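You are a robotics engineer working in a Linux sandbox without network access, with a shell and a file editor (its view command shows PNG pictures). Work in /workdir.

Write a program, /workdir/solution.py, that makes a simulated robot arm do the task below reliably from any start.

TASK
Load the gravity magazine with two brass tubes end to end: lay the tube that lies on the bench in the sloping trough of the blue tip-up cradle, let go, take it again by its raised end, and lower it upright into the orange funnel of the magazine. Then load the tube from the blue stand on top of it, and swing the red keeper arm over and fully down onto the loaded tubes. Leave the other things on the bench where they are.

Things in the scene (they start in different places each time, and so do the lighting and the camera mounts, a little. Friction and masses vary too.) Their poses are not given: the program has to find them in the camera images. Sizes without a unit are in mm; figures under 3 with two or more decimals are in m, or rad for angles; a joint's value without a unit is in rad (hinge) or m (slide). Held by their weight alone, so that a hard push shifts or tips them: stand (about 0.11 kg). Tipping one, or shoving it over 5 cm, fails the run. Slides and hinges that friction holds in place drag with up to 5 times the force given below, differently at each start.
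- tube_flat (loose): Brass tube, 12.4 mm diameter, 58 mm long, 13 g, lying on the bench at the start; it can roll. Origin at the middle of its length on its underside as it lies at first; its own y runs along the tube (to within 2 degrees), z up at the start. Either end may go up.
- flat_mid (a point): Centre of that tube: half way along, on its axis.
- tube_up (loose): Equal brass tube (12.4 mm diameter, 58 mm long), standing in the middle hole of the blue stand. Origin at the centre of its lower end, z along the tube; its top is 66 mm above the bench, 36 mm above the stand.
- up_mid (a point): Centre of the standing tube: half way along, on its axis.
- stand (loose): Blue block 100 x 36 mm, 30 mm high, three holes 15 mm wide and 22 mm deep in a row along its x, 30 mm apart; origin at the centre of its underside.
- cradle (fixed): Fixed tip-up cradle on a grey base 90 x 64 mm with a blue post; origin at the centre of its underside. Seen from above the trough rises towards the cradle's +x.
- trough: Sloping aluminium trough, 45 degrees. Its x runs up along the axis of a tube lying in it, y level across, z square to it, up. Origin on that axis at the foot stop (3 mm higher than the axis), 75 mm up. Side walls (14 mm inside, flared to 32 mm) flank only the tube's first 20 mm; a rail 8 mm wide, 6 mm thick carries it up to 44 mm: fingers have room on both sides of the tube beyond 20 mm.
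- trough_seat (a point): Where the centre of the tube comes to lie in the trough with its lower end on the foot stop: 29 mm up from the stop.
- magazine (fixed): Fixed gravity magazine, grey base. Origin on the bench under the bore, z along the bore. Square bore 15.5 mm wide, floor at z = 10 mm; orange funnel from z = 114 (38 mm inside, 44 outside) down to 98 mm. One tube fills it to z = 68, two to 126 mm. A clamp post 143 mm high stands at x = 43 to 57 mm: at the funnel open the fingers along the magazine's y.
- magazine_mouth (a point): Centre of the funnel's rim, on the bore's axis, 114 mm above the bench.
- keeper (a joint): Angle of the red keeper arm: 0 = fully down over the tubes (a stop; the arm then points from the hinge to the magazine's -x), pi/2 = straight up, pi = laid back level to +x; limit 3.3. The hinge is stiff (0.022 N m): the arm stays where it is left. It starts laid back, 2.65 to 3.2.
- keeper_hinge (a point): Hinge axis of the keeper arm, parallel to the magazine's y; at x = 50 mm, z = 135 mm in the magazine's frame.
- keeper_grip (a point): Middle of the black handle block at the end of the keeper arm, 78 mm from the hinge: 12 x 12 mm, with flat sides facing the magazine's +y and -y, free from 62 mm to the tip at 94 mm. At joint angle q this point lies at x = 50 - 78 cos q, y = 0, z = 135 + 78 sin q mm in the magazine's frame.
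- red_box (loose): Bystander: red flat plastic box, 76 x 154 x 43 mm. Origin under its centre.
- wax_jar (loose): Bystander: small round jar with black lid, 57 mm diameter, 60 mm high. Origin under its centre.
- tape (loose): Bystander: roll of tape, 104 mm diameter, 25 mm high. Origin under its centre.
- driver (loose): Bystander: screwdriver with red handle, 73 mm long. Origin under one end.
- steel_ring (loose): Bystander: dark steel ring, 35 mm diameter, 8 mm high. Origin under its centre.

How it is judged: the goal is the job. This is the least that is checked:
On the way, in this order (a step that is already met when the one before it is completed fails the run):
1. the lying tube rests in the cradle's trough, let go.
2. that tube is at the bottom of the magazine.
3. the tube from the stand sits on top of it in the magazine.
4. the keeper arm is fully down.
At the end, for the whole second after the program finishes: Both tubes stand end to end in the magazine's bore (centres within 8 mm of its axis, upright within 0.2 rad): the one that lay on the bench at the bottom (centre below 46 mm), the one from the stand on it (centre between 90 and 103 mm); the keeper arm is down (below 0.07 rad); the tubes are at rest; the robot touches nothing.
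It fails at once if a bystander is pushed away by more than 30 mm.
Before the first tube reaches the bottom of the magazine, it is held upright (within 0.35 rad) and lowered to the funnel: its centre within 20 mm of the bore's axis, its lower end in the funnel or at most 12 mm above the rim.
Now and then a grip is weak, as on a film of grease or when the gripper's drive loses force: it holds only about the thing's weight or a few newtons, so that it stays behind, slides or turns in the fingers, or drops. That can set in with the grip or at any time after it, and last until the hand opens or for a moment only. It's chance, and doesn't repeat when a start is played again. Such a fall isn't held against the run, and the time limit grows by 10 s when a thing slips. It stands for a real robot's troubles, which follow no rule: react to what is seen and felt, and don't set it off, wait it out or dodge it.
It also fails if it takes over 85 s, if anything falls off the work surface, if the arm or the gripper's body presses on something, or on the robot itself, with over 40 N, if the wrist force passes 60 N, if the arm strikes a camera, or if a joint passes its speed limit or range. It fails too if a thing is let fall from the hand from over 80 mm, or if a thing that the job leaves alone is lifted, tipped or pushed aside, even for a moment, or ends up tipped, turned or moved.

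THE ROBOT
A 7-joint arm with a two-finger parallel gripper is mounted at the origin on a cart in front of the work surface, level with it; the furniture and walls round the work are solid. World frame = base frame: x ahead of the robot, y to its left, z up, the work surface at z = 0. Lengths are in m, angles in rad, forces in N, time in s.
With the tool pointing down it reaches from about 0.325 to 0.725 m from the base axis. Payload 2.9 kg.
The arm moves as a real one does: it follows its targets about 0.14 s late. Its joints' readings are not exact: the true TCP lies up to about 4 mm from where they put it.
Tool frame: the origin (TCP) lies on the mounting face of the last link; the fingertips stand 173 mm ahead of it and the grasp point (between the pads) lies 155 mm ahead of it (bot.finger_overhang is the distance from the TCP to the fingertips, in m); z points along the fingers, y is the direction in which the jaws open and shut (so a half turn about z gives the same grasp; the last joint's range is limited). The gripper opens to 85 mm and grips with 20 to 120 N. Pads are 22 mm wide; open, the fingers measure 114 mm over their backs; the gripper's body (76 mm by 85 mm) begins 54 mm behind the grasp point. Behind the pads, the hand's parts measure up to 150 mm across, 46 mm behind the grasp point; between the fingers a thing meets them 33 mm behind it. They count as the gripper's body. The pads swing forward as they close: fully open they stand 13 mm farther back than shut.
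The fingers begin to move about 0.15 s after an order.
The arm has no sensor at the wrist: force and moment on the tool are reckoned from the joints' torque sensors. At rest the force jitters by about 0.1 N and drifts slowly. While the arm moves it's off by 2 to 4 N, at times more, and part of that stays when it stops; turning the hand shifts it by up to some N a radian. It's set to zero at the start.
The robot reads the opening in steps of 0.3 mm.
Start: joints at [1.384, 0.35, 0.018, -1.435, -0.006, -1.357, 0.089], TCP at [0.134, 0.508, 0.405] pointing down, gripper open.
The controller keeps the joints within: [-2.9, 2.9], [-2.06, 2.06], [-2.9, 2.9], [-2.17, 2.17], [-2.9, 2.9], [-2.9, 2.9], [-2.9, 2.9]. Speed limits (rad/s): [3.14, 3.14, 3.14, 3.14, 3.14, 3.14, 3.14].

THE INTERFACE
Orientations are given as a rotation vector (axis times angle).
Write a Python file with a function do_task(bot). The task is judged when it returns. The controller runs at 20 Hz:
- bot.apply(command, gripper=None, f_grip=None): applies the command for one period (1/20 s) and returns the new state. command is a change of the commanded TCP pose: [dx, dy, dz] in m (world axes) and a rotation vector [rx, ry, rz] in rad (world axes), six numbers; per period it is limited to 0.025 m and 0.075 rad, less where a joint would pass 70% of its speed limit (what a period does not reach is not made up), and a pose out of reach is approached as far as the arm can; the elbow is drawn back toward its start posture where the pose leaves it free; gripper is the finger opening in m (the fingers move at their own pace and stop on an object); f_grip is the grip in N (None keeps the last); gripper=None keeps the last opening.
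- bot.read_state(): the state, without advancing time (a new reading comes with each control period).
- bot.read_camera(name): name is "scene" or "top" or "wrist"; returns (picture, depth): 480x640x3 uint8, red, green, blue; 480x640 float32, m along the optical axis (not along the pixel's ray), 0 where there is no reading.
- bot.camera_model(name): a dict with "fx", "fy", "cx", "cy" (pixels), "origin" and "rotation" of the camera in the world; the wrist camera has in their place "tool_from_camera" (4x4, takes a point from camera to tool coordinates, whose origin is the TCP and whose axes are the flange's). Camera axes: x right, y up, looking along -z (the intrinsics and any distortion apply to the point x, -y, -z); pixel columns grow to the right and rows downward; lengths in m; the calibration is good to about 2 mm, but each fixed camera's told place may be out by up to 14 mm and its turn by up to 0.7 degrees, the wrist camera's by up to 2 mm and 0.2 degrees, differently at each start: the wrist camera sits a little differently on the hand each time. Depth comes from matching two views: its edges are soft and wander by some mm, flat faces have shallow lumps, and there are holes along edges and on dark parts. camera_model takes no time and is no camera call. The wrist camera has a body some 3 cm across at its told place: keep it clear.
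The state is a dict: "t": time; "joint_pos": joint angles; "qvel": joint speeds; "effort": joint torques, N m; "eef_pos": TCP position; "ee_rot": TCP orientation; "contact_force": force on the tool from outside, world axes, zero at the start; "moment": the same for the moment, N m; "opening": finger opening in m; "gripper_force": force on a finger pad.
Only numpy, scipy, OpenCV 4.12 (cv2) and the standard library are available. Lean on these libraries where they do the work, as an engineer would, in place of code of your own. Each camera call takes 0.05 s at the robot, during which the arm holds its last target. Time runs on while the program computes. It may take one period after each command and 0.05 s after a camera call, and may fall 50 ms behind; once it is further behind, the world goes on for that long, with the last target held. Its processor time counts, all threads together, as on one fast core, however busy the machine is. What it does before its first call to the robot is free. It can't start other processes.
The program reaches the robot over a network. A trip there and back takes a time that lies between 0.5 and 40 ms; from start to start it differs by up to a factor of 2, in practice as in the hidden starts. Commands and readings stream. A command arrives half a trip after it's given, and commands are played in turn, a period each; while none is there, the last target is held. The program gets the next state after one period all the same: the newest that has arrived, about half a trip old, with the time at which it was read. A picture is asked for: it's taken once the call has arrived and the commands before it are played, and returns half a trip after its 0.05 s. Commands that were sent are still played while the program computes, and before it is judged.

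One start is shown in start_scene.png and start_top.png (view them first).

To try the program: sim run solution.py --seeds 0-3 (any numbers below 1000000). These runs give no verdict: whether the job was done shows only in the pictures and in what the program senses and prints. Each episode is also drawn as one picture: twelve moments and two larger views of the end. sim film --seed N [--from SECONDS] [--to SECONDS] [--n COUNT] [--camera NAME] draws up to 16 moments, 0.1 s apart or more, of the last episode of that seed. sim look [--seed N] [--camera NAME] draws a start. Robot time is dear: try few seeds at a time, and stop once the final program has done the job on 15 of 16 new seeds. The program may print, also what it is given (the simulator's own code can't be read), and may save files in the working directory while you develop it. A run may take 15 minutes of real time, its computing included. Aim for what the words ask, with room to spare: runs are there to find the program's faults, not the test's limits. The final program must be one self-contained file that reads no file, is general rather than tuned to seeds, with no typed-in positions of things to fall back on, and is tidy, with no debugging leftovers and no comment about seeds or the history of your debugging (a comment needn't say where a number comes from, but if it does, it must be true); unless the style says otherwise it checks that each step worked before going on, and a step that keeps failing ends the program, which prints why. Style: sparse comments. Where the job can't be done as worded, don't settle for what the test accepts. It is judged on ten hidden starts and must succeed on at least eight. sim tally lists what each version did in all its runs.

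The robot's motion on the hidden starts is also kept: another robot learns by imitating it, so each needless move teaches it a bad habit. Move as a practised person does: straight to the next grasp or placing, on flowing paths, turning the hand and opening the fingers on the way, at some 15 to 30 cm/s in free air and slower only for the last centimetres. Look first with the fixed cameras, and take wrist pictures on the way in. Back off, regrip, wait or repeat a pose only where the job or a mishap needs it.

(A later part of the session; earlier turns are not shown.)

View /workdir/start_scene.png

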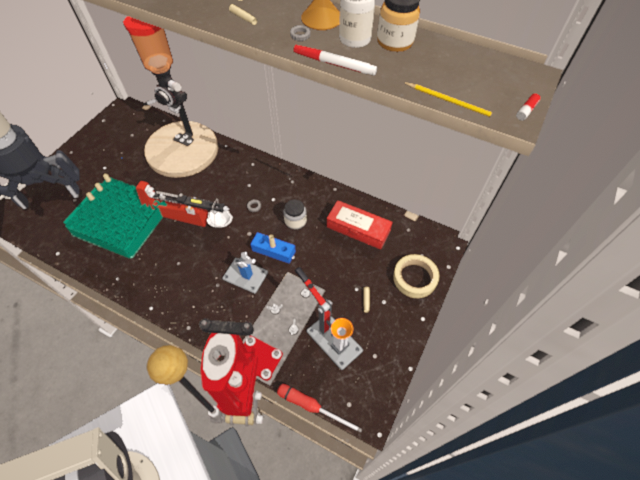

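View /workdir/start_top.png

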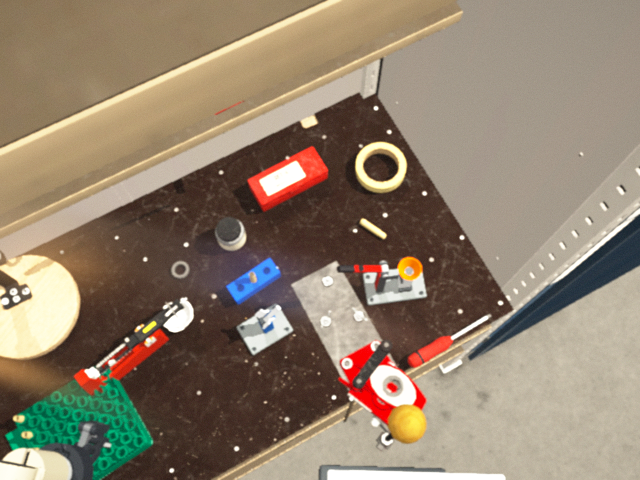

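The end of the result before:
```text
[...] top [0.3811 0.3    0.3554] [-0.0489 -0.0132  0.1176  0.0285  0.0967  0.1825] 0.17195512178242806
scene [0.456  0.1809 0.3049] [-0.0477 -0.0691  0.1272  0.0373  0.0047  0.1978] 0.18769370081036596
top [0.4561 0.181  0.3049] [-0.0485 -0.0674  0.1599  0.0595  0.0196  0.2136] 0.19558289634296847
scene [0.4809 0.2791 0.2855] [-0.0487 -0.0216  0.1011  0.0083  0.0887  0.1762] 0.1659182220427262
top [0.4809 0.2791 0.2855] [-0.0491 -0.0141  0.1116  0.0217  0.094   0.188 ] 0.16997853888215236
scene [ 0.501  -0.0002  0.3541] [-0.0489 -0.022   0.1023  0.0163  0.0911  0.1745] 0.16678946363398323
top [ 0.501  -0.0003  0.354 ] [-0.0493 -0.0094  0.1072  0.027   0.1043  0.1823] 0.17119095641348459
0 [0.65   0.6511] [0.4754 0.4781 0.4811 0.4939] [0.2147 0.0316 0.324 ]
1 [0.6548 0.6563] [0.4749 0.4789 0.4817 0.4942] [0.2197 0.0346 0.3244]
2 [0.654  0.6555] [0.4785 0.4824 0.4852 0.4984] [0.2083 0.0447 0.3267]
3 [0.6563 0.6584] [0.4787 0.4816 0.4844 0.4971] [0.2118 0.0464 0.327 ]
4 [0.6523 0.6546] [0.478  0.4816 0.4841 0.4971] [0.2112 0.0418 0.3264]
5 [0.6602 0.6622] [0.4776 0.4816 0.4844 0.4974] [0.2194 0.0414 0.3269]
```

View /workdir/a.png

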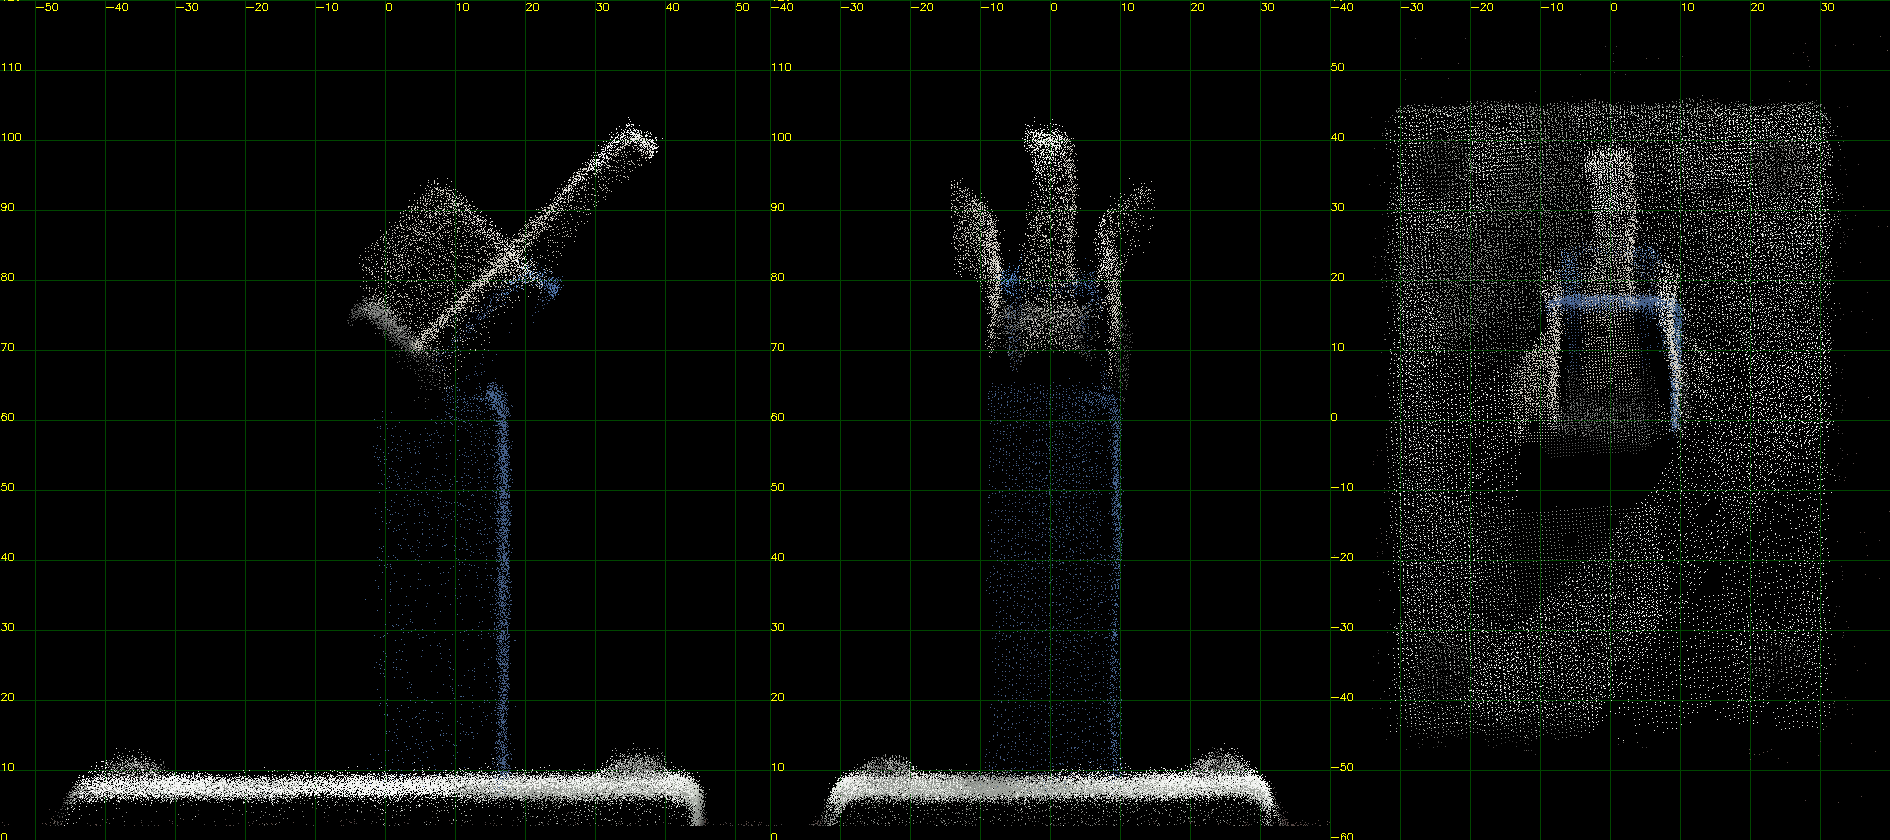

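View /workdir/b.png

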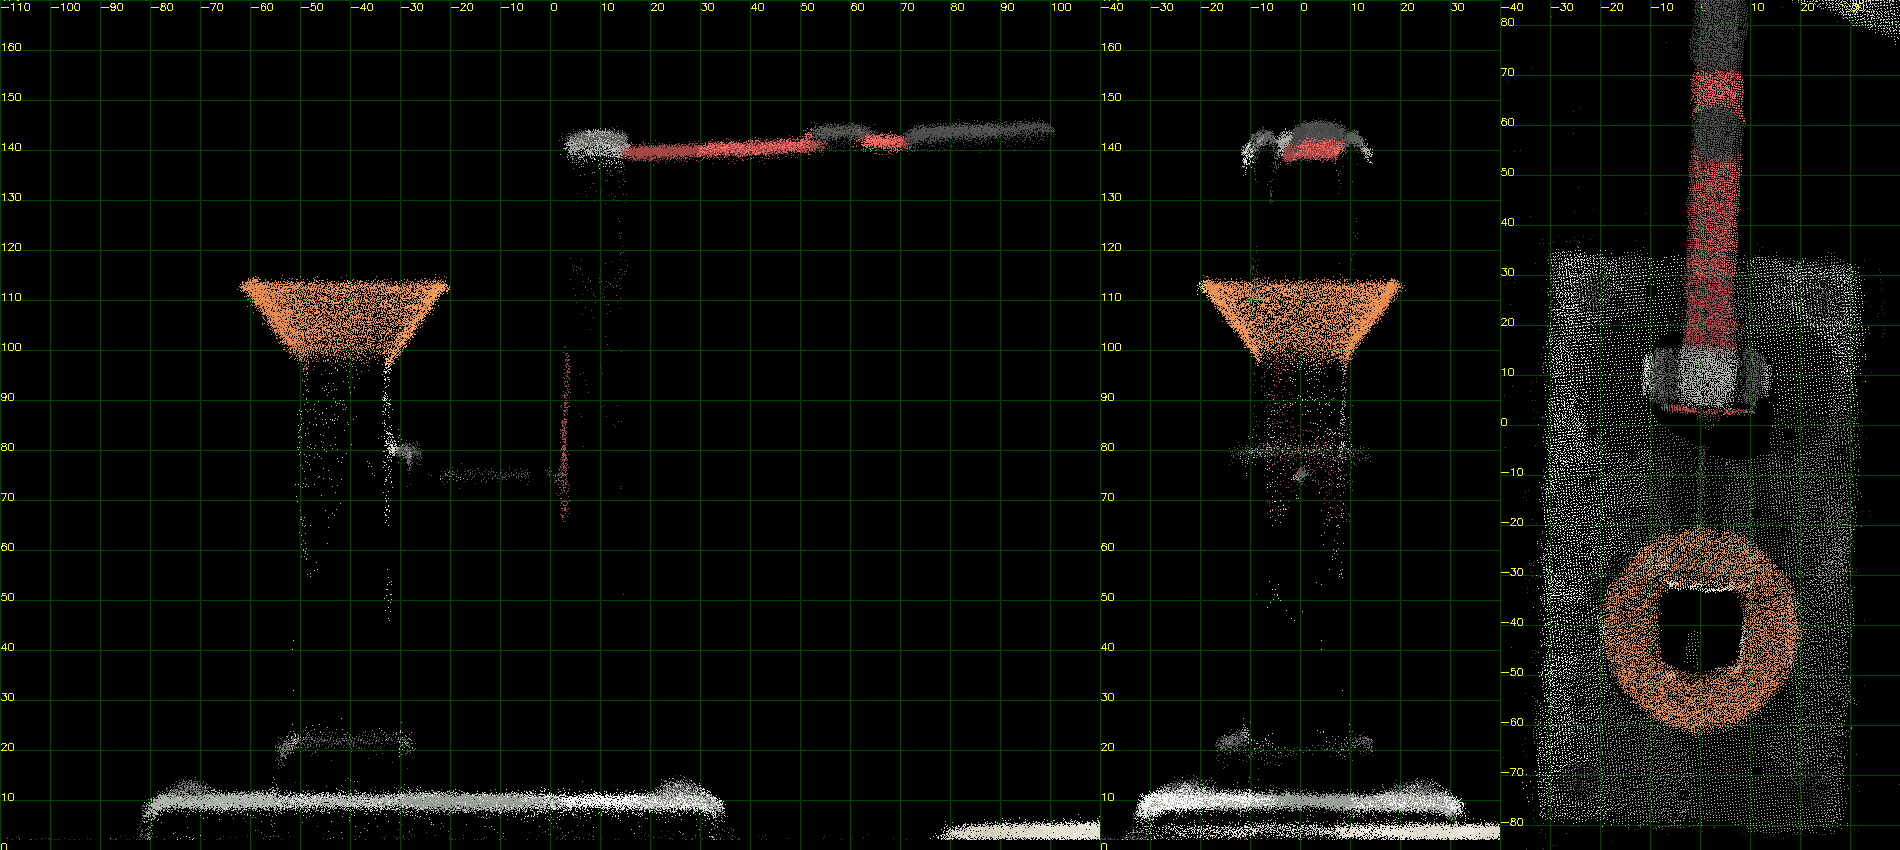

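```bash
cd /workdir; cat > solution.py <<'E'
"""Load two brass tubes into the gravity magazine and close its keeper.

A hand pose is [x, y, z, yaw, tilt, roll] of the grasp point. In the hand's frame x points to the
wrist camera's side, y along the jaws' travel and z from the fingers back to the wrist.
"""
from collections import deque, namedtuple

import cv2
import numpy as np
from scipy.optimize import least_squares, minimize
from scipy.spatial import cKDTree
from scipy.spatial.transform import Rotation
from scipy.special import comb

cv2.setNumThreads(1)

DT = 0.05
FAST, BRISK, SLOW = 0.28, 0.14, 0.07
TCP_SPEED, TURN_SPEED = 0.34, 1.2
GRASP, TIP = 0.155, 0.018
AJAR, GRIP_TUBE, GRIP_KEEPER = 0.032, 35.0, 20.0
TRIES = 4

LENGTH, RADIUS = 0.058, 0.0062
STAND_TOP, STANDING_TOP = 0.030, 0.066
SLOPE, FOOT_STOP = np.pi / 4, 0.075
RIM, FLOOR = 0.114, 0.010
HINGE, HANDLE = np.array([0.050, 0, 0.135]), 0.078

UP = np.array([0.0, 0.0, 1.0])
FLIP = np.diag([1.0, -1.0, -1.0])

# Spheres (x, y, z, radius) that cover the hand with its fingers ajar.
HAND = np.array([
    [0, .016, -.006, .012], [0, -.016, -.006, .012], [0, .028, .025, .020], [0, -.028, .025, .020],
    [0, .045, .060, .022], [0, -.045, .060, .022], [0, .038, .085, .021], [0, -.038, .085, .021],
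    [0, 0, .085, .040], [0, 0, .125, .042], [0, 0, .170, .042], [0, 0, .230, .042],
    [.076, -.016, .124, .024]])
# Spheres (outward, left, up, radius) about the wrist joint: its housing and the forearm's end.
WRIST = np.array([[0, .005, 0, .043], [0, .04, 0, .043], [0, .075, 0, .043], [-.07, .053, .025, .045]])
WRIST_BACK = 0.294

Tube = namedtuple("Tube", "foot axis")


class Mishap(Exception):
    """A step did not work; it may be tried again."""


class Failure(Exception):
    """The job cannot go on."""


# ---------------------------------------------------------------- geometry

def unit(v):
    return v / np.linalg.norm(v, axis=-1, keepdims=True)


def wrap(angle):
    return (angle + np.pi) % (2 * np.pi) - np.pi


def heading(v):
    return np.arctan2(v[1], v[0])


def frame(yaw, tilt=0.0, roll=0.0):
    return Rotation.from_euler("ZYX", [yaw, tilt, roll]).as_matrix()


def pose_at(point, angles, held=(0, 0, 0)):
    """The pose that puts the hand's point `held` at the world's `point`."""
    return np.r_[point - frame(*angles) @ held, angles]


def shifted(pose, offset):
    return pose + np.r_[offset, 0, 0, 0]


def backed(pose, distance):
    return shifted(pose, distance * frame(*pose[3:])[:, 2])


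def box_distance(points, boxes):
    """Signed distance to the nearest of some boxes (x0, x1, y0, y1, z0, z1)."""
    low, high = boxes[:, 0::2], boxes[:, 1::2]
    out = np.maximum(low - points[:, None], points[:, None] - high)
    return (np.linalg.norm(np.maximum(out, 0), axis=2) + np.minimum(out.max(2), 0)).min(1)


def box_points(boxes, step=0.008):
    sides = [[np.linspace(a, b, int((b - a) / step) + 2) for a, b in box.reshape(3, 2)] for box in boxes]
    return np.vstack([np.stack(np.meshgrid(*s), -1).reshape(-1, 3) for s in sides])


def fit(residual, guess, scale=0.001):
    return least_squares(lambda x: residual(x) / scale, guess, loss="soft_l1", x_scale="jac",
                         ftol=1e-3, max_nfev=15).x


def thinned(points, count):
    return points[::len(points) // count + 1].astype(float)


class Cradle:
    BODY = np.array([[-45, 45, -32, 32, 0, 8], [-1, 17, -9, 9, 8, 68]]) / 1e3
    TROUGH = np.array([[0, 44, -4, 4, -12.2, -6.2], [-3, 20, -7, 7, -12.2, -6.2], [-3, 0, -7, 7, -9, 3],
                       [0, 20, 7, 9.5, -9, 3], [0, 20, -9.5, -7, -9, 3],
                       [0, 20, 9.5, 13, 2.5, 6.5], [0, 20, -13, -9.5, 2.5, 6.5],
                       [0, 20, 13, 16, 6, 9.5], [0, 20, -16, -13, 6, 9.5]]) / 1e3

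    def __init__(self, origin, yaw):
        self.origin, self.yaw = origin, yaw
        self.rot, self.trough = frame(yaw), frame(yaw, -SLOPE)
        self.stop = origin + FOOT_STOP * UP

    def distance(self, points):
        return np.minimum(box_distance((points - self.origin) @ self.rot, self.BODY),
                          box_distance((points - self.stop) @ self.trough, self.TROUGH))

    def outline(self):
        return np.vstack([box_points(self.BODY[1:]) @ self.rot.T + self.origin,
                          box_points(self.TROUGH) @ self.trough.T + self.stop])


class Magazine:
    BODY = np.array([[-13, 13, -13, 13, 10, 100], [-19, 19, -19, 19, 108, 114],
                     [43, 57, -13, 13, 10, 143]]) / 1e3
    KEEPER = np.array([[-62, 0, -5, 5, -4, 4], [-94, -62, -6, 6, -6, 6]]) / 1e3

    def __init__(self, origin, yaw, angle):
        self.origin, self.yaw, self.angle = origin, yaw, angle
        self.rot, self.keeper = frame(yaw), frame(yaw, angle)
        self.hinge = origin + self.rot @ HINGE

    def handle(self, angle, reach=HANDLE):
        return self.hinge - reach * frame(self.yaw, angle)[:, 0]

    def keeper_distance(self, points):
        return box_distance((points - self.hinge) @ self.keeper, self.KEEPER)

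    def outline(self):
        return np.vstack([box_points(self.BODY) @ self.rot.T + self.origin,
                          box_points(self.KEEPER) @ self.keeper.T + self.hinge])


# ---------------------------------------------------------------- vision

class View:
    """A picture with its depth as points in the world."""

    def __init__(self, shot, model, rot, origin):
        self.rgb, self.depth = shot
        self.hue, self.sat, self.val = cv2.split(cv2.cvtColor(self.rgb, cv2.COLOR_RGB2HSV))
        self.lens = lens(model)
        step = cv2.morphologyEx(self.depth, cv2.MORPH_GRADIENT, np.ones((3, 3), np.uint8))
        self.solid = (self.depth > 0) & (step < 0.02 * self.depth)
        self.place(rot, origin)

    def place(self, rot, origin):
        self.rot, self.origin = rot, origin
        self.rays = rot @ np.linalg.inv(self.lens)
        d = self.depth
        u, v = np.arange(d.shape[1], dtype=np.float32), np.arange(d.shape[0], dtype=np.float32)
        self.points = cv2.transform(cv2.merge([u * d, v[:, None] * d, d]), np.c_[self.rays, origin])
        self.z = np.where(d > 0, self.points[..., 2], -1)

    def level(self):
        """Correct the camera's height and tilt so that the bench lies at z = 0."""
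        p = self.points[::6, ::6][abs(self.z[::6, ::6]) < 0.035]
        rows = np.c_[p[:, :2] - self.origin[:2], np.ones(len(p))]
        keep = np.ones(len(p), bool)
        for tolerance in (0.015, 0.008, 0.005, 0.004):
            plane = np.linalg.lstsq(rows[keep], p[keep, 2], rcond=None)[0]
            keep = abs(rows @ plane - p[:, 2]) < tolerance
        turn = Rotation.from_rotvec([-plane[1], plane[0], 0]).as_matrix()
        self.place(turn @ self.rot, self.origin - plane[2] * UP)

    def bench(self):
        """Height at which this picture shows the bench."""
        z = self.z[::4, ::4][self.val[::4, ::4] < 130]
        z = z[abs(z) < 0.012]
        return float(np.median(z)) if len(z) > 200 else 0.0

    def on_plane(self, pixels, z):
        rays = np.c_[pixels, np.ones(len(pixels))] @ self.rays.T
        return self.origin + rays * ((z - self.origin[2]) / rays[:, 2:])

    def near(self, centre, reach, mask=True):
        box = cv2.inRange(self.points, tuple(centre - reach), tuple(centre + reach))
        return self.points[(box > 0) & self.solid & mask].astype(float)

    def plan(self, image, centre, z, cell, size):
        """Resample an image of this view as a map of a level plane about `centre`."""
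        corner = np.r_[centre[:2] - cell * (size // 2), z] - self.origin
        warp = self.lens @ self.rot.T @ np.c_[[cell, 0, 0], [0, cell, 0], corner]
        return cv2.warpPerspective(image.astype(np.float32), warp, (size, size),
                                   flags=cv2.INTER_LINEAR | cv2.WARP_INVERSE_MAP)

    def colour(self, low, high, sat):
        hue = (self.hue >= low) & (self.hue <= high) if low < high else (self.hue >= low) | (self.hue <= high)
        return hue & (self.sat > sat)

    def between(self, low, high):
        return (self.z > low) & (self.z < high)


def lens(model):
    return np.array([[model["fx"], 0, -model["cx"]], [0, -model["fy"], -model["cy"]], [0, 0, -1.0]])


def blobs(mask, least):
    """Pixels (column, row) of the mask's connected parts, largest first."""
    _, labels, stats, _ = cv2.connectedComponentsWithStats(mask.astype(np.uint8))
    for i in np.argsort(-stats[:, 4]):
        x, y, w, h, area = stats[i]
        if i and area >= least:
            yield np.argwhere(labels[y:y + h, x:x + w] == i)[:, ::-1] + [x, y]


def patch(x0, x1, y0, y1, nx, ny):
    return np.stack(np.meshgrid(np.linspace(x0, x1, nx), np.linspace(y0, y1, ny)), -1).reshape(-1, 2) / 1e3


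def match(chart, seeds, cell, inside, outside, turns):
    """Best contrast and its angle, at each seed, of a figure's darkest inner patch over its brightest outer one."""
    size, angles = len(chart), np.arange(turns) * np.pi / turns
    spin = np.stack([np.c_[np.cos(angles), np.sin(angles)], np.c_[-np.sin(angles), np.cos(angles)]], 1)

    def mean(part):
        steps = np.rint(part @ spin / cell).astype(int) @ [1, size]
        return np.take(chart, (seeds @ [1, size])[:, None, None] + steps, mode="clip").mean(2)

    score = np.min([mean(p) for p in inside], 0) - np.max([mean(p) for p in outside], 0)
    return score.max(1), angles[score.argmax(1)]


def spot_lying(view, centre, reach, cell=0.002):
    """Brass bars on the bench, as (contrast, middle, heading), best first."""
    size = 2 * int((reach + 0.045) / cell) + 1
    red, green, blue = cv2.split(view.rgb)
    brass = view.plan(2 * np.minimum(red, green).astype(np.float32) - np.float32(1.5) * blue,
                      centre, 0.008, cell, size)
    height = cv2.medianBlur(view.plan(view.z, centre, 0.008, cell, size), 5)
    brass = cv2.GaussianBlur(brass, (0, 0), 0.0015 / cell)
    ridge = brass - cv2.GaussianBlur(brass, (0, 0), 0.010 / cell)
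    seeds = np.argwhere((ridge > 18) & (abs(height - 0.004) < 0.017))[:, ::-1]
    seeds = seeds[np.linalg.norm(seeds - size // 2, axis=1) < reach / cell]
    if not len(seeds):
        return []
    inside = [patch(x - 7, x + 7, 0, 0, 3, 1) for x in (-18, 0, 18)]
    outside = [patch(-22, 22, y, y, 4, 1) for y in (-12, 12)] + [patch(x, x, -6, 6, 1, 3) for x in (-37, 37)]
    score, angle = match(brass, seeds, cell, inside, outside, 24)
    found = []
    while score.max() > 25 and len(found) < 5:
        i = score.argmax()
        found.append((score[i], np.r_[centre[:2] + (seeds[i] - size // 2) * cell, RADIUS], angle[i]))
        score[np.linalg.norm(seeds - seeds[i], axis=1) < 0.02 / cell] = 0
    return found


def spot_blob(view, mask, z, sizes, name):
    """Middle of the largest part of the mask that measures about `sizes` at height z."""
    for pixels in blobs(cv2.morphologyEx(mask.astype(np.uint8), cv2.MORPH_CLOSE, np.ones((3, 3))), 40):
        middle, sides, _ = cv2.minAreaRect(view.on_plane(pixels, z)[:, :2].astype(np.float32) * 1e3)
        if np.all(abs(np.sort(sides) / 1e3 - sizes) < 0.022):
            return np.r_[middle, 0] / 1e3
    raise Failure(f"the {name} is not to be seen")


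def spot_funnel(view):
    return spot_blob(view, view.colour(8, 27, 130) & view.between(0.07, 0.135), RIM, (0.042, 0.042), "funnel")


def spot_stand(view):
    return spot_blob(view, view.colour(95, 120, 110) & view.between(0.018, 0.045), STAND_TOP - 0.003,
                     (0.042, 0.102), "stand")


def spot_magazine(views, origin):
    red = np.vstack([v.points[v.colour(172, 6, 120) & v.between(0.12, 0.19)] for v in views]) - origin
    red = red[abs(np.hypot(red[:, 0], red[:, 1]) - 0.09) < 0.035]
    if len(red) < 10:
        raise Failure("the keeper is not to be seen")
    x, y, z = np.median(red, 0)
    rise = np.arctan2(z - HINGE[2], np.hypot(x, y) - HINGE[0])
    return Magazine(origin, np.arctan2(y, x), np.pi - np.clip(rise, 0, 0.5))


def spot_cradle(scene, top, stand):
    """A blue post on a light rectangular base; the trough overhangs the base's +x half."""
    cell, size = 0.0015, 121
    seeds = np.argwhere(np.ones((17, 17))) * 2 + size // 2 - 16
    ring = lambda x, y: np.vstack([patch(-x + 5, x - 5, -y, y, 9, 2), patch(-x, x, -y + 5, y - 5, 2, 7)])
    best = (0, None, None)
    for pixels in blobs(scene.colour(95, 125, 70) & scene.between(0.015, 0.075), 12):
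        post = np.median(scene.points[pixels[:, 1], pixels[:, 0]], 0)
        if len(pixels) > 500 or np.linalg.norm((post - stand)[:2]) < 0.055:
            continue
        chart = top.plan(np.minimum(top.rgb[..., 1], 150) * top.between(-0.02, 0.11), post, 0.008, cell, size)
        score, angle = match(chart, seeds, cell, [ring(42, 29)], [ring(48, 35)], 45)
        i = score.argmax()
        if score[i] > best[0]:
            best = (score[i], np.r_[post[:2] + (seeds[i] - size // 2) * cell, 0], angle[i])
    score, origin, yaw = best
    if score < 35:
        raise Failure("the cradle is not to be seen")
    high = np.vstack([v.points[v.between(0.07, 0.115)] for v in (scene, top)]) - origin
    high = high[np.hypot(high[:, 0], high[:, 1]) < 0.045]
    return Cradle(origin, yaw if (high @ frame(yaw)[:, 0]).sum() > 0 else yaw - np.pi)


def fit_tube(points, axis, stiffness=0.0):
    """Both ends, in the order of `axis`, of the tube's part that the points cover."""
    if len(points) < 60:
        return None
    middle, few = points.mean(0), thinned(points, 300)
    side = unit(np.cross(axis, [0.3, 0.1, 0.95] if abs(axis[2]) < 0.8 else [1.0, 0, 0]))
    across = np.array([side, np.cross(axis, side)])

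    def line(x):
        return middle + x[:2] @ across, unit(axis + x[2:] @ across)

    def off(x, p):
        centre, along = line(x)
        return np.linalg.norm(np.cross(p - centre, along), axis=1) - (RADIUS - 0.0004)

    starts = [np.r_[0.004 * np.cos(a), 0.004 * np.sin(a), 0, 0] for a in np.arange(8) * np.pi / 4]
    x = min(starts, key=lambda s: np.mean(abs(off(s, few))))
    x = fit(lambda x: np.r_[off(x, few), (stiffness + 0.002) * x[2:]], x)
    on = abs(off(x, points)) < 0.002
    if on.mean() < 0.5:
        return None
    centre, along = line(x)
    return centre + np.percentile((points[on] - centre) @ along, [0.3, 99.7])[:, None] * along


def measure_lying(view, near):
    """Middle and heading of the tube that lies near a point, with the bench's height there."""
    for _, middle, angle in spot_lying(view, near, 0.04)[:2]:
        rot, bench = frame(angle), view.bench()
        points = view.near(middle + bench * UP, np.array([0.04, 0.04, 0.016]), view.val > 100)
        local = (points - middle) @ rot
        points = points[(abs(local[:, 0]) < 0.036) & (abs(local[:, 1]) < 0.010) & (local[:, 2] > bench - 0.001)]
        ends = fit_tube(points, rot[:, 0])
        if ends is not None and abs(np.linalg.norm(ends[1] - ends[0]) - LENGTH) < 0.010:
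            middle = ends.mean(0)
            if middle[2] - RADIUS < bench + 0.002:
                middle[2] = bench + RADIUS
            return middle, heading(ends[1] - ends[0])
    return None


def measure_standing(view, near, top):
    """The upright tube whose top is expected at height `top` over the point `near`."""
    bench = view.bench()
    centre = np.r_[near[:2], bench + top - 0.010]
    ends = fit_tube(view.near(centre, np.array([0.02, 0.02, 0.018]), view.colour(14, 40, 8) & (view.val > 80)),
                    UP, stiffness=0.1)
    if ends is None or abs(ends[1, 2] - bench - top) > 0.006:
        return None
    return Tube(np.r_[ends[1, :2], bench + top - LENGTH], UP)


def measure_seated(view, cradle):
    """The tube in the trough."""
    points = view.near(cradle.stop + 0.045 * cradle.trough[:, 0], 0.035, view.val > 90)
    local = (points - cradle.stop) @ cradle.trough
    keep = (local[:, 0] > 0.023) & (abs(local[:, 1]) < 0.011) & (abs(local[:, 2] - 0.005) < 0.008)
    ends = fit_tube(points[keep], cradle.trough[:, 0], stiffness=0.03)
    if ends is None or abs((ends[1] - cradle.stop) @ cradle.trough[:, 0] - LENGTH) > 0.008:
        return None
    axis = cradle.trough[:, 0]
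    return Tube(ends[1] - LENGTH * axis, axis)


def measure_held(view, pose):
    """The tube in the fingers, in the hand's frame; its foot is the end farther from the pads."""
    rot = frame(*pose[3:])
    points = (view.near(pose[:3], 0.085, view.colour(14, 40, 8) & (view.val > 80)) - pose[:3]) @ rot
    pinch = np.array([0, 0, -0.010])
    points = points[(abs(points[:, 1]) < 0.0068) & (np.linalg.norm(points - pinch, axis=1) < 0.06)]
    if len(points) < 150:
        return None
    axis = np.linalg.eigh(np.cov((points * [1, 0, 1]).T))[1][:, 2]
    ends = fit_tube(points, axis)
    if ends is None:
        return None
    foot, other = sorted(ends, key=lambda e: -np.linalg.norm(e - pinch))
    return Tube(foot, unit((other - foot) * [1, 0, 1]))


def measure_cradle(view, cradle, pose):
    points = view.near(cradle.origin + 0.06 * UP, np.array([0.06, 0.06, 0.056]))
    points = thinned(points[points[:, 2] > view.bench() + 0.004], 4000)
    points = points[((points - pose[:3]) @ frame(*pose[3:])[:, 2] < -TIP - 0.006) & (cradle.distance(points) < 0.01)]
    high = points[:, 2] > 0.02
    if high.sum() < 60:
        return None
    points = np.vstack([thinned(points[high], 250), thinned(points[~high], 250)])
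    x = fit(lambda x: Cradle(x[:3], x[3]).distance(points), np.r_[cradle.origin, cradle.yaw])
    cradle = Cradle(x[:3], x[3])
    return cradle if np.median(abs(cradle.distance(points))) < 0.002 else None


def measure_magazine(view, magazine):
    """The magazine, with its funnel and its keeper refitted as far as they are in view."""
    bench = view.bench()
    origin = np.r_[magazine.origin[:2], bench]
    cone = view.near(origin + 0.106 * UP, np.array([0.035, 0.035, 0.006]), view.colour(6, 20, 125))
    if len(cone) < 400:
        return None
    cone = thinned(cone, 400)
    radius = 0.019 - 0.69 * (bench + RIM - cone[:, 2])
    origin[:2] = fit(lambda x: np.linalg.norm(cone[:, :2] - x, axis=1) - radius, origin[:2])
    return Magazine(origin, magazine.yaw, magazine.angle)


def measure_keeper(view, magazine):
    points = view.near(magazine.hinge + 0.045 * UP, np.array([0.1, 0.1, 0.055]))
    local = (points - magazine.hinge) @ magazine.rot
    reach = np.hypot(local[:, 0], local[:, 2])
    keep = (abs(local[:, 1]) < 0.013) & (reach > 0.02) & (reach < 0.097) & (view.depth.size > 0)
    if (keep & (reach > 0.055)).sum() < 150:
        return None
    x, _, z = np.median(local[keep], 0)
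    points = thinned(points[keep], 300)
    guess = [magazine.yaw, np.pi / 2 + np.arctan2(x, z - 0.004)]
    magazine = Magazine(magazine.origin, *fit(lambda x: Magazine(magazine.origin, *x).keeper_distance(points), guess))
    return magazine if np.median(abs(magazine.keeper_distance(points))) < 0.002 else None


# ---------------------------------------------------------------- motion

class Arm:
    """Follows a lead pose through a smoothing filter, so that consecutive moves flow together."""
    WINDOW = np.hanning(10)[1:-1] / np.hanning(10).sum()

    def __init__(self, bot):
        self.bot, self.state = bot, bot.read_state()
        self.lead = self.pose_of(self.state)
        self.trail = deque([self.lead] * len(self.WINDOW), len(self.WINDOW))
        self.sent = self.lead
        self.opening = self.grip = None
        self.holding = False
        self.model = bot.camera_model("wrist")
        mount = self.model["tool_from_camera"]
        self.eye_rot, self.eye = FLIP @ mount[:3, :3], FLIP @ mount[:3, 3] + GRASP * UP

    @staticmethod
    def pose_of(state):
        rot = Rotation.from_rotvec(state["ee_rot"]).as_matrix() @ FLIP
        return np.r_[state["eef_pos"] - GRASP * rot[:, 2], Rotation.from_matrix(rot).as_euler("ZYX")]

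    def calibrate(self):
        """Find the wrist camera's true place from the wide open pads."""
        view = View(self.bot.read_camera("wrist"), self.model, self.eye_rot, self.eye)
        p = view.points[cv2.erode(((view.depth > 0) & (view.depth < 0.2)).astype(np.uint8), np.ones((5, 5))) > 0]
        pads = p[abs(p[:, 2] - 0.005) < 0.015]
        faces = [pads[(abs(pads[:, 1] - y) < 0.008) & (abs(pads[:, 0]) < 0.007), 1] for y in (-0.039, 0.039)]
        edges = pads[(abs(abs(pads[:, 1]) - 0.046) < 0.002) & (pads[:, 0] > 0.007), 0]
        if min(map(len, [*faces, edges])) > 50:
            error = [np.median(edges) - 0.0107, np.mean([np.median(f) for f in faces]),
                     np.percentile(p[:, 2], 0.2) + 0.0027]
            self.eye = self.eye - np.clip(error, -0.0025, 0.0025)

    def look(self):
        """A wrist picture, and the hand's pose when it was taken."""
        before = self.bot.read_state()
        shot = self.bot.read_camera("wrist")
        self.state = self.bot.read_state()
        share = np.clip(1 - DT / max(self.state["t"] - before["t"], DT), 0, 1)
        pose = self.pose_of(before)
        pose += share * wrap(self.pose_of(self.state) - pose)
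        rot = frame(*pose[3:])
        return View(shot, self.model, rot @ self.eye_rot, pose[:3] + rot @ self.eye), pose

    def sees(self, point, border=70):
        pose = self.pose_of(self.state)
        u, v, depth = lens(self.model) @ self.eye_rot.T @ ((point - pose[:3]) @ frame(*pose[3:]) - self.eye)
        return border < u / depth < 640 - border and border < v / depth < 300

    def step(self, lead=None):
        if lead is not None:
            self.lead = lead
        self.trail.append(self.lead)
        pose = self.WINDOW @ np.array(self.trail)
        new, old = frame(*pose[3:]), frame(*self.sent[3:])
        move = pose[:3] - self.sent[:3] + GRASP * (new - old)[:, 2]
        self.state = self.bot.apply(np.r_[move, Rotation.from_matrix(new @ old.T).as_rotvec()], self.opening, self.grip)
        self.sent = pose
        if self.holding and self.state["opening"] < 0.007:
            self.holding = False
            raise Mishap("it slipped from the fingers")

    def wait(self, seconds):
        for _ in range(round(seconds / DT)):
            self.step()

    def settle(self):
        self.wait(DT * (len(self.WINDOW) - 2))

    def follow(self, poses, speed, end_speed=None):
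        return Route(self, np.vstack([self.lead, poses]), speed, end_speed or speed)

    def move(self, poses, speed):
        self.follow(poses, speed).run()

    def advance(self, poses, speed, limit=12.0):
        """Move in and come to rest; on meeting resistance, stop where the hand is and return False."""
        route = self.follow(poses, speed)
        way = unit(route.poses[-1, :3] - route.poses[-2, :3])
        free = deque([self.state["contact_force"]], 10)

        def blocked():
            free.append(self.state["contact_force"])
            return (free[0] - free[-1]) @ way > limit

        route.run(blocked)
        for _ in range(len(self.WINDOW) - 2):
            if route.left or blocked():
                self.lead = np.r_[self.pose_of(self.state)[:3] - 0.001 * way, self.sent[3:]]
                self.trail.extend([self.lead] * 6)
                self.wait(0.2)
                return False
            self.step()
        return True

    def close(self, grip):
        self.opening, self.grip = 0.0, grip
        self.wait(0.25)
        for _ in range(30):
            before = self.state["opening"]
            self.step()
            if before < 0.02 and before - self.state["opening"] < 0.0004:
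                break
        if not 0.009 < self.state["opening"] < 0.016:
            raise Mishap(f"the fingers closed to {self.state['opening'] * 1e3:.0f} mm")
        self.holding = True

    def release(self, opening=AJAR):
        self.opening, self.holding = opening, False
        for _ in range(30):
            if self.state["opening"] > 0.017:
                break
            self.step()


class Route:
    """A line of poses along which the arm's lead runs; its end can be bent to a new goal on the way."""

    def __init__(self, arm, poses, speed, end_speed):
        self.arm, self.poses, self.speed, self.end_speed = arm, np.array(poses), speed, end_speed

    def spans(self):
        """Length of each piece, drawn out where the TCP's or the turn's speed is what limits."""
        turns = Rotation.from_euler("ZYX", self.poses[:, 3:])
        tcp = self.poses[:, :3] + GRASP * turns.as_matrix()[:, :, 2]
        return np.max([np.linalg.norm(np.diff(self.poses[:, :3], axis=0), axis=1),
                       np.linalg.norm(np.diff(tcp, axis=0), axis=1) * self.speed / TCP_SPEED,
                       (turns[1:] * turns[:-1].inv()).magnitude() * self.speed / TURN_SPEED], 0)

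    @property
    def left(self):
        return self.spans().sum() if len(self.poses) > 1 else 0.0

    def run(self, until=lambda: False):
        while len(self.poses) > 1 and not until():
            marks = np.r_[0, np.cumsum(self.spans())]
            stride = DT * min(self.speed, np.sqrt(self.end_speed ** 2 + 1.0 * marks[-1]))
            lead = np.array([np.interp(stride, marks, column) for column in self.poses.T])
            self.poses = np.vstack([lead, self.poses[marks > stride]])
            self.arm.step(lead)

    def bend(self, goal):
        if len(self.poses) == 1:
            self.poses = np.vstack([self.poses, goal])
            return
        marks = np.r_[0, np.cumsum(self.spans())]
        self.poses = self.poses + np.outer(marks / max(marks[-1], 1e-9), goal - self.poses[-1])


def spheres(poses, body):
    """Centres of the spheres of `body` and of the wrist for an array of poses."""
    rot = Rotation.from_euler("ZYX", poses[:, 3:]).as_matrix()
    hand = poses[:, None, :3] + body[:, :3] @ rot.transpose(0, 2, 1)
    joint = poses[:, :3] + WRIST_BACK * rot[:, :, 2]
    out = unit(joint * [1, 1, 0])
    axes = np.stack([out, unit(np.cross(rot[:, :, 2], out - 0.3 * UP)), np.broadcast_to(UP, out.shape)], 1)
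    return np.concatenate([hand, joint[:, None] + WRIST[:, :3] @ axes], 1)


def clearance(poses, obstacles):
    return (obstacles.query(spheres(poses, HAND))[0] - np.r_[HAND[:, 3], WRIST[:, 3]])


def plan_path(start, leave, goal, arrive, obstacles, load=None):
    """A short smooth curve that keeps clear of the obstacles; `leave` and `arrive` shape its ends."""
    body = HAND if load is None else np.vstack([HAND, np.r_[load, 0.012]])
    radii = np.r_[body[:, 3], WRIST[:, 3]]
    s, k = np.linspace(0, 1, 25)[:, None], np.arange(6)
    basis = comb(5, k) * s ** k * (1 - s) ** (5 - k)
    fixed = basis @ (start + np.outer([0, 0.1, 0.37, 0.63, 0.9, 1], goal - start) * [0, 0, 0, 1, 1, 1])
    line = np.array([start[:3], start[:3] + leave, (2 * start[:3] + goal[:3]) / 3,
                     (start[:3] + 2 * goal[:3]) / 3, goal[:3] + arrive, goal[:3]])
    fixed[:, :3] = basis @ line
    scale, probe = np.array([1, 1, 1, 3, 3, 3]) * 0.1, 1e-5

    def curves(x):
        return fixed + basis[:, 2:4] @ (x.reshape(-1, 2, 6) * scale)

    def cost(x):
        paths = curves(x + probe * np.vstack([np.zeros(12), np.eye(12)]))
        centres = spheres(paths.reshape(-1, 6), body).reshape(13, len(s), -1, 3)
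        nearest = obstacles.data[obstacles.query(centres[0], eps=0.1)[1]]
        gap = np.minimum(np.linalg.norm(centres - nearest, axis=3), centres[..., 2]) - radii
        effort = ((np.diff(paths, axis=1) * [1, 1, 1, 0.2, 0.4, 0.4]) ** 2).sum((1, 2)) * len(s)
        total = 10 * effort + 400 * (np.maximum(0.03 - gap, 0) ** 2).sum((1, 2))
        return total[0], (total[1:] - total[0]) / probe

    lifts = [np.tile([0, 0, height, 0, 0, 0], 2) for height in (0.0, 0.7, 1.4, 2.1)]
    guess = min(lifts, key=lambda x: cost(x)[0])
    return curves(minimize(cost, guess, jac=True, method="L-BFGS-B", options={"maxfun": 20, "ftol": 1e-3}).x)[0]


# ---------------------------------------------------------------- the job

class Job:
    def __init__(self, bot):
        self.bot, self.arm = bot, Arm(bot)
        self.home = self.arm.lead
        self.survey()
        self.arm.calibrate()

    def fixed_views(self):
        views = []
        for name in ("scene", "top"):
            model = self.bot.camera_model(name)
            rot = Rotation.from_rotvec(model["rotation"]).as_matrix()
            views.append(View(self.bot.read_camera(name), model, rot, model["origin"]))
            views[-1].level()
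        return views

    def survey(self):
        views = self.fixed_views()
        marks = np.array([[spot_funnel(v), spot_stand(v)] for v in views])
        funnel, self.stand = marks.mean(0)
        for view, seen in zip(views, marks):
            view.place(view.rot, view.origin + (marks.mean(0) - seen).mean(0))
        self.cameras = [(v.rot, v.origin) for v in views]
        self.magazine = spot_magazine(views, funnel)
        self.cradle = spot_cradle(*views, self.stand)
        self.middle = (funnel + self.stand) / 2
        self.bars = self.spot_bars(views)
        if not self.bars:
            raise Failure("the lying tube is not to be seen")

        cloud = np.vstack([v.points[::2, ::2][(v.solid & v.between(0.018, 0.7))[::2, ::2]] for v in views])
        cloud = cloud[np.linalg.norm((cloud - self.middle)[:, :2], axis=1) < 0.55]
        cloud = cloud[np.unique(np.floor(cloud / 0.01) @ [1, 1e3, 1e6], return_index=True)[1]]
        aside = abs(cloud @ frame(heading(self.home))[:, 1])
        cloud = cloud[(aside > 0.14) | (cloud[:, 2] < 0.15)]
        models = cKDTree(np.vstack([self.magazine.outline(), self.cradle.outline()]))
        cloud = cloud[models.query(cloud, distance_upper_bound=0.025)[0] > 0.025]
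        undersides = cloud[cloud[:, 2] > 0.4] - 0.02 * UP
        self.clutter = np.vstack([cloud, undersides, self.stand + np.outer([0.04, 0.053, STANDING_TOP], UP)])
        self.registered = False

    def spot_bars(self, views):
        """Lying tubes in the fixed pictures, those that both cameras see first."""
        bars = []
        for score, middle, angle in sorted((b for v in views for b in spot_lying(v, self.middle, 0.3)),
                                           key=lambda b: -b[0]):
            twin = next((b for b in bars if np.linalg.norm(b[1] - middle) < 0.02), None)
            if twin:
                twin[0] += score
            else:
                bars.append([score, middle, angle])
        return [(middle, angle) for _, middle, angle in sorted(bars, key=lambda b: -b[0])]

    def register(self, offset):
        """Shift all that the fixed cameras saw to agree with the first wrist picture."""
        if not self.registered:
            self.registered, offset = True, offset * [1, 1, 0]
            self.clutter, self.stand = self.clutter + offset, self.stand + offset
            self.cameras = [(rot, origin + offset) for rot, origin in self.cameras]
            self.cradle = Cradle(self.cradle.origin + offset, self.cradle.yaw)
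            self.magazine = Magazine(self.magazine.origin + offset, self.magazine.yaw, self.magazine.angle)

    def obstacles(self):
        return cKDTree(np.vstack([self.clutter, self.magazine.outline(), self.cradle.outline()]),
                       balanced_tree=False, compact_nodes=False)

    def route(self, goal, arrive, rise=0.0, load=None, way=None):
        """Draw straight back by `rise`, then curve over to come in at the goal from `arrive`."""
        way = frame(*self.arm.lead[3:])[:, 2] if way is None else way
        start = shifted(self.arm.lead, rise * way)
        path = plan_path(start, min(rise, 0.025) * way, goal, 0.03 * arrive, self.obstacles(), load)
        if rise:
            self.arm.move(start, BRISK)
        return self.arm.follow(path[1:], FAST, SLOW)

    def yaw_near(self, yaw, point):
        """The same yaw, counted within the last joint's range for a hand at `point`."""
        return heading(point) + wrap(yaw - heading(point))

    def best_grasp(self, poses, next_yaw):
        """The pose with least turning and leaning that leaves the hand room."""
        poses = np.array([p for p in poses if abs(p[3] - heading(p)) < 2.65])
        obstacles = self.obstacles()
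        room = np.min([clearance(poses + np.r_[0, 0, lift, 0, 0, 0], obstacles)[:, 2:].min(1) for lift in (0, 0.03)], 0)
        turning = abs(poses[:, 3] - self.arm.lead[3]) + abs(poses[:, 3] - next_yaw)
        return poses[np.argmin(turning + 4 * abs(poses[:, 4:]).sum(1) + 400 * np.maximum(0.012 - room, 0))]

    def cradle_yaw(self):
        return self.yaw_near(self.cradle.yaw + np.pi, self.cradle.origin)

    def magazine_yaw(self):
        return self.yaw_near(self.magazine.yaw, self.magazine.origin)

    def pick_lying(self, middle, angle):
        """Take the tube across, off its middle, with the longer end on the camera's side."""
        arm = self.arm

        def grasp(yaw, tilt, roll):
            lift = 0.010 * (abs(tilt) + abs(roll))
            return pose_at(middle - 0.010 * frame(yaw)[:, 0] + lift * UP, (yaw, tilt, roll), (0, 0, 0.0047 - TIP))

        leans = [(t, r) for t in (0, -0.25, 0.25) for r in (0, -0.1, 0.1, -0.2, 0.2)]
        yaws = [self.yaw_near(angle + half, middle) for half in (0, np.pi)]
        pose = self.best_grasp([grasp(yaw, *lean) for yaw in yaws for lean in leans], self.cradle_yaw())
        arm.opening = AJAR
        route = self.route(shifted(pose, 0.03 * UP), UP)
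        seen = False
        for until in (lambda: route.left < 0.10 and arm.sees(middle), lambda: False):
            route.run(until)
            found = measure_lying(arm.look()[0], middle)
            if found:
                self.register(found[0] - middle)
                seen, (middle, angle) = True, found
                pose = grasp(pose[3] + wrap(2 * (angle - pose[3])) / 2, *pose[4:])
                route.bend(shifted(pose, 0.03 * UP))
        if not seen:
            raise Mishap("no tube lies there")
        arm.advance([shifted(pose, 0.015 * UP), pose], SLOW)
        arm.close(GRIP_TUBE)
        rot = frame(*pose[3:])
        return Tube((middle + LENGTH / 2 * frame(pose[3])[:, 0] - pose[:3]) @ rot, -frame(pose[3])[:, 0] @ rot * [1, 0, 1])

    def check_held(self, view, pose):
        held = measure_held(view, pose)
        if held is None:
            raise Mishap("the tube is not in the fingers")
        return held

    def lay_in_trough(self, held):
        arm = self.arm

        def laid(height):
            tilt = np.clip(-SLOPE - np.arctan2(held.axis[0], held.axis[2]), -SLOPE, SLOPE + 0.15)
            foot = self.cradle.stop + self.cradle.trough @ [0.0025, 0, height]
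            return pose_at(foot, (self.cradle_yaw(), tilt, 0), held.foot)

        route = self.route(laid(0.03), self.cradle.trough[:, 2], rise=0.02, load=held.foot, way=UP)
        for distance in (0.09, 0.0):
            route.run(lambda: route.left <= distance)
            view, pose = arm.look()
            held = self.check_held(view, pose)
            self.cradle = measure_cradle(view, self.cradle, pose) or self.cradle
            route.bend(laid(0.03))
        arm.advance([laid(0.018), laid(0.001)], SLOW)
        arm.release()

    def end_grasp(self, tube, yaw, tilt, depth):
        return pose_at(tube.foot + (LENGTH - depth) * tube.axis, (yaw, tilt, 0), (0, 0, -TIP))

    def take_seated(self, astride):
        """Take the tube in the trough along its axis; open fingers astride it just swing round."""
        arm, depth = self.arm, 0.019
        tube = Tube(self.cradle.stop, self.cradle.trough[:, 0])
        grasp = lambda: self.end_grasp(tube, self.cradle_yaw(), -SLOPE, depth)
        arm.opening = AJAR
        if astride:
            route = arm.follow(np.linspace(arm.lead, grasp(), 12)[1:], FAST, BRISK)
            route.run(lambda: route.left < 0.08)
        else:
            route = self.route(backed(grasp(), depth + 0.012), tube.axis)
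            route.run()
            arm.settle()
        tube = measure_seated(arm.look()[0], self.cradle)
        if tube is None:
            raise Mishap("the tube does not rest in the trough")
        if astride:
            route.bend(grasp())
            route.run()
            arm.settle()
        else:
            arm.advance(grasp(), SLOW)
        arm.close(GRIP_TUBE)
        return Tube(np.array([0, 0, depth - LENGTH - TIP]), UP), 0.025, unit(self.cradle.trough @ [0.6, 0, 1])

    def take_standing(self):
        arm, depth = self.arm, 0.016
        tube = Tube(self.stand + (STANDING_TOP - LENGTH) * UP, UP)
        yaws = self.magazine_yaw() + np.arange(-6, 4) * 0.25
        yaw = self.best_grasp([self.end_grasp(tube, y, 0, depth) for y in yaws], self.magazine_yaw())[3]
        grasp = lambda: self.end_grasp(tube, yaw, 0, depth)
        arm.opening = AJAR
        route = self.route(backed(grasp(), 0.03), UP, rise=0.01)
        seen = False
        for until in (lambda: route.left < 0.07 and arm.sees(tube.foot + LENGTH * UP), lambda: False):
            route.run(until)
            found = measure_standing(arm.look()[0], tube.foot, STANDING_TOP)
            if found:
                seen, tube = True, found
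                route.bend(backed(grasp(), 0.03))
        if not seen:
            raise Mishap("no tube is in the stand")
        self.stand = tube.foot * [1, 1, 0]
        if not arm.advance([backed(grasp(), 0.02), grasp()], SLOW):
            raise Mishap("the fingers were stopped over the stand")
        arm.close(GRIP_TUBE)
        return Tube(np.array([0, 0, depth - LENGTH - TIP]), UP), 0.035, UP

    def insert(self, held, rise, way, loaded):
        """Carry the tube to the funnel and let go with its foot well down the bore."""
        arm = self.arm

        def upright(height):
            tilt = np.clip(-np.arctan2(held.axis[0], held.axis[2]), -0.6, 0.35)
            return pose_at(self.magazine.origin + height * UP, (self.magazine_yaw(), tilt, 0), held.foot)

        route = self.route(upright(RIM + 0.015), UP, rise, held.foot, way)
        seen = False
        for distance in (0.06, 0.0):
            route.run(lambda: route.left <= distance)
            if not distance:
                arm.move(upright(RIM + 0.004), SLOW)
            view, pose = arm.look()
            held = self.check_held(view, pose)
            found = measure_magazine(view, self.magazine)
            if found:
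                seen, self.magazine = True, measure_keeper(view, found) or found
            route.bend(upright(RIM + 0.015))
        if not seen:
            raise Failure("the funnel is not where the fixed cameras saw it")
        free = -held.foot[2] - TIP
        depth = max(RIM + 0.003 - free, FLOOR + loaded * LENGTH + 0.003, 0.072)
        if not arm.advance([upright(RIM - 0.006), upright(depth)], SLOW):
            print("blocked")
        arm.release()
        arm.move(shifted(arm.lead, 0.02 * UP), BRISK)

    def close_keeper(self):
        arm = self.arm
        grasp = lambda angle, reach=HANDLE: pose_at(self.magazine.handle(angle, reach), (self.magazine_yaw(), 0, 0),
                                                    (0, 0, -0.008))
        hover = lambda: backed(grasp(self.magazine.angle), 0.028)
        arm.opening = AJAR
        route = self.route(hover(), UP, rise=0.01)
        route.run()
        self.magazine = measure_keeper(arm.look()[0], self.magazine) or self.magazine
        arm.advance([backed(grasp(self.magazine.angle), 0.018), grasp(self.magazine.angle)], SLOW)
        arm.close(GRIP_KEEPER)
        arc = [grasp(a, HANDLE + 0.001) for a in np.linspace(self.magazine.angle, 0.2, 24)[1:]]
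        arm.follow(arc, 0.16, SLOW).run()
        arm.advance([grasp(0.1), grasp(-0.02)], SLOW)
        arm.release()
        arm.move(shifted(arm.lead, 0.05 * UP), BRISK)
        arm.settle()
        self.magazine = measure_keeper(arm.look()[0], self.magazine) or self.magazine
        print("keeper", self.magazine.angle)

    def run(self):
        self.lay_in_trough(self.pick_lying(*self.bars[0]))
        self.insert(*self.take_seated(True), 0)
        self.insert(*self.take_standing(), 1)
        self.close_keeper()


def do_task(bot):
    try:
        Job(bot).run()
    except (Failure, Mishap) as reason:
        print(f"Stopped: {reason}.")
E
cat > off.py <<'E'
from common import *
import solution as S, time, sys
class Fake:
    def __init__(s,d): s.d=d
    def read_state(s): return s.d['state']
    def read_camera(s,n): return s.d[n][0]
    def camera_model(s,n): return s.d[n][1]
if __name__=='__main__':
  for i in range(12):
    t=time.process_time();J=S.Job(Fake(load(i)));t=time.process_time()-t
    m=J.magazine;c=J.cradle
    print(i,'%.2f'%t,'M',m.origin[:2],round(np.degrees(m.yaw)),round(m.angle,2),'C',c.origin[:2],round(np.degrees(c.yaw)),'S',J.stand[:2],len(J.clutter),J.arm.eye*1e3)
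    print('    ',[(b[0][:2].round(3).tolist(),round(np.degrees(b[1]))) for b in J.bars])
E
OMP_NUM_THREADS=1 python3 off.py
```

```text
0 0.09 M [ 0.5166 -0.0144] 94 3.14 C [0.4168 0.2911] -60 S [0.5201 0.3001] 12111 [ 76.3287  16.3498 123.9076]
     [([0.626, 0.083], 75), ([0.748, 0.087], 38), ([0.736, 0.021], 128), ([0.784, 0.011], 15), ([0.8, 0.077], 142), ([0.782, 0.087], 165), ([0.736, 0.071], 60), ([0.73, 0.049], 90)]
1 0.09 M [0.5075 0.023 ] 118 3.07 C [0.3854 0.3063] -60 S [0.4835 0.3058] 12792 [ 76.2249  14.381  124.1647]
     [([0.579, 0.08], 52), ([0.727, 0.102], 30), ([0.761, 0.026], 15), ([0.737, 0.024], 165), ([0.775, 0.1], 142), ([0.755, 0.116], 0)]
2 0.10 M [ 0.4944 -0.0055] 98 3.14 C [0.401  0.2814] -64 S [0.5026 0.3003] 13344 [ 76.6793  15.8675 124.4836]
     [([0.62, 0.095], 45), ([0.732, 0.075], 15), ([0.762, 0.075], 158), ([0.71, 0.011], 128), ([0.784, 0.067], 128), ([0.752, -0.011], 0), ([0.714, 0.065], 52)]
3 0.10 M [ 0.4888 -0.0058] 109 2.93 C [0.3899 0.2927] -52 S [0.4884 0.2985] 12763 [ 75.0854  15.6952 123.6845]
     [([0.593, 0.1], 60), ([0.761, 0.024], 15), ([0.741, 0.024], 172), ([0.739, 0.108], 15), ([0.719, 0.096], 45), ([0.775, 0.092], 142), ([0.711, 0.036], 128)]
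4 0.10 M [0.5208 0.0034] 97 3.14 C [0.3807 0.3051] -48 S [0.495  0.3127] 12683 [ 74.9533  15.5332 126.1243]
     [([0.62, 0.116], 105), ([0.716, 0.068], 60), ([0.746, 0.09], 15), ([0.712, 0.04], 98), ([0.728, 0.014], 142), ([0.512, 0.066], 165), ([0.418, -0.09], 128), ([0.436, -0.114], 128)]
5 0.09 M [0.5015 0.0166] 108 2.95 C [0.3676 0.3113] -52 S [0.4967 0.3118] 14036 [ 73.7253  16.0627 124.7193]
     [([0.611, 0.098], 52), ([0.751, 0.086], 38), ([0.751, 0.002], 150), ([0.731, 0.05], 75), ([0.785, 0.082], 165), ([0.739, 0.07], 60)]
6 0.08 M [0.5191 0.0196] 96 3.03 C [0.4001 0.2911] -56 S [0.502  0.3179] 13630 [ 75.3835  16.3465 123.0652]
     [([0.595, 0.089], 150), ([0.735, 0.109], 38), ([0.771, 0.033], 15), ([0.747, 0.035], 165), ([0.719, 0.089], 68), ([0.519, 0.087], 172), ([0.721, 0.055], 112), ([0.787, 0.103], 142), ([0.427, -0.117], 120)]
7 0.09 M [0.5037 0.0215] 100 3.05 C [0.4001 0.2695] -56 S [0.4909 0.2951] 12913 [ 75.35    15.19   124.1087]
     [([0.617, 0.106], 165), ([0.745, 0.096], 15), ([0.715, 0.048], 98), ([0.727, 0.02], 135), ([0.727, 0.086], 45), ([0.771, 0.09], 165)]
8 0.09 M [0.5014 0.0218] 113 3.14 C [0.3868 0.2861] -72 S [0.5    0.2878] 14110 [ 75.4264  14.8501 122.9431]
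     [([0.591, 0.089], 120), ([0.771, 0.091], 0), ([0.731, 0.067], 60), ([0.791, 0.085], 150), ([0.747, 0.013], 150), ([0.745, 0.083], 15), ([0.465, 0.077], 15), ([0.465, 0.053], 90)]
9 0.09 M [0.4862 0.0235] 103 2.97 C [0.3937 0.2984] -68 S [0.5056 0.3069] 13579 [ 75.378   16.4695 123.8529]
     [([0.58, 0.105], 105), ([0.736, 0.081], 60), ([0.748, 0.029], 142), ([0.732, 0.055], 98), ([0.782, 0.095], 165), ([0.754, 0.097], 30), ([0.472, 0.087], 0)]
10 0.09 M [ 0.5264 -0.0126] 98 3.14 C [0.3726 0.2968] -64 S [0.5131 0.3054] 12900 [ 76.5097  14.4068 124.7292]
     [([0.584, 0.096], 158), ([0.742, 0.09], 15), ([0.768, 0.01], 15), ([0.778, 0.086], 150), ([0.744, 0.008], 165), ([0.794, 0.032], 52)]
11 0.09 M [0.499  0.0198] 102 2.87 C [0.3662 0.312 ] -52 S [0.4779 0.2837] 14014 [ 76.7046  16.0695 123.9568]
     [([0.576, 0.058], 90), ([0.738, 0.08], 15), ([0.762, 0.078], 165), ([0.71, 0.056], 60), ([0.704, 0.03], 98), ([0.706, 0.008], 128)]
```

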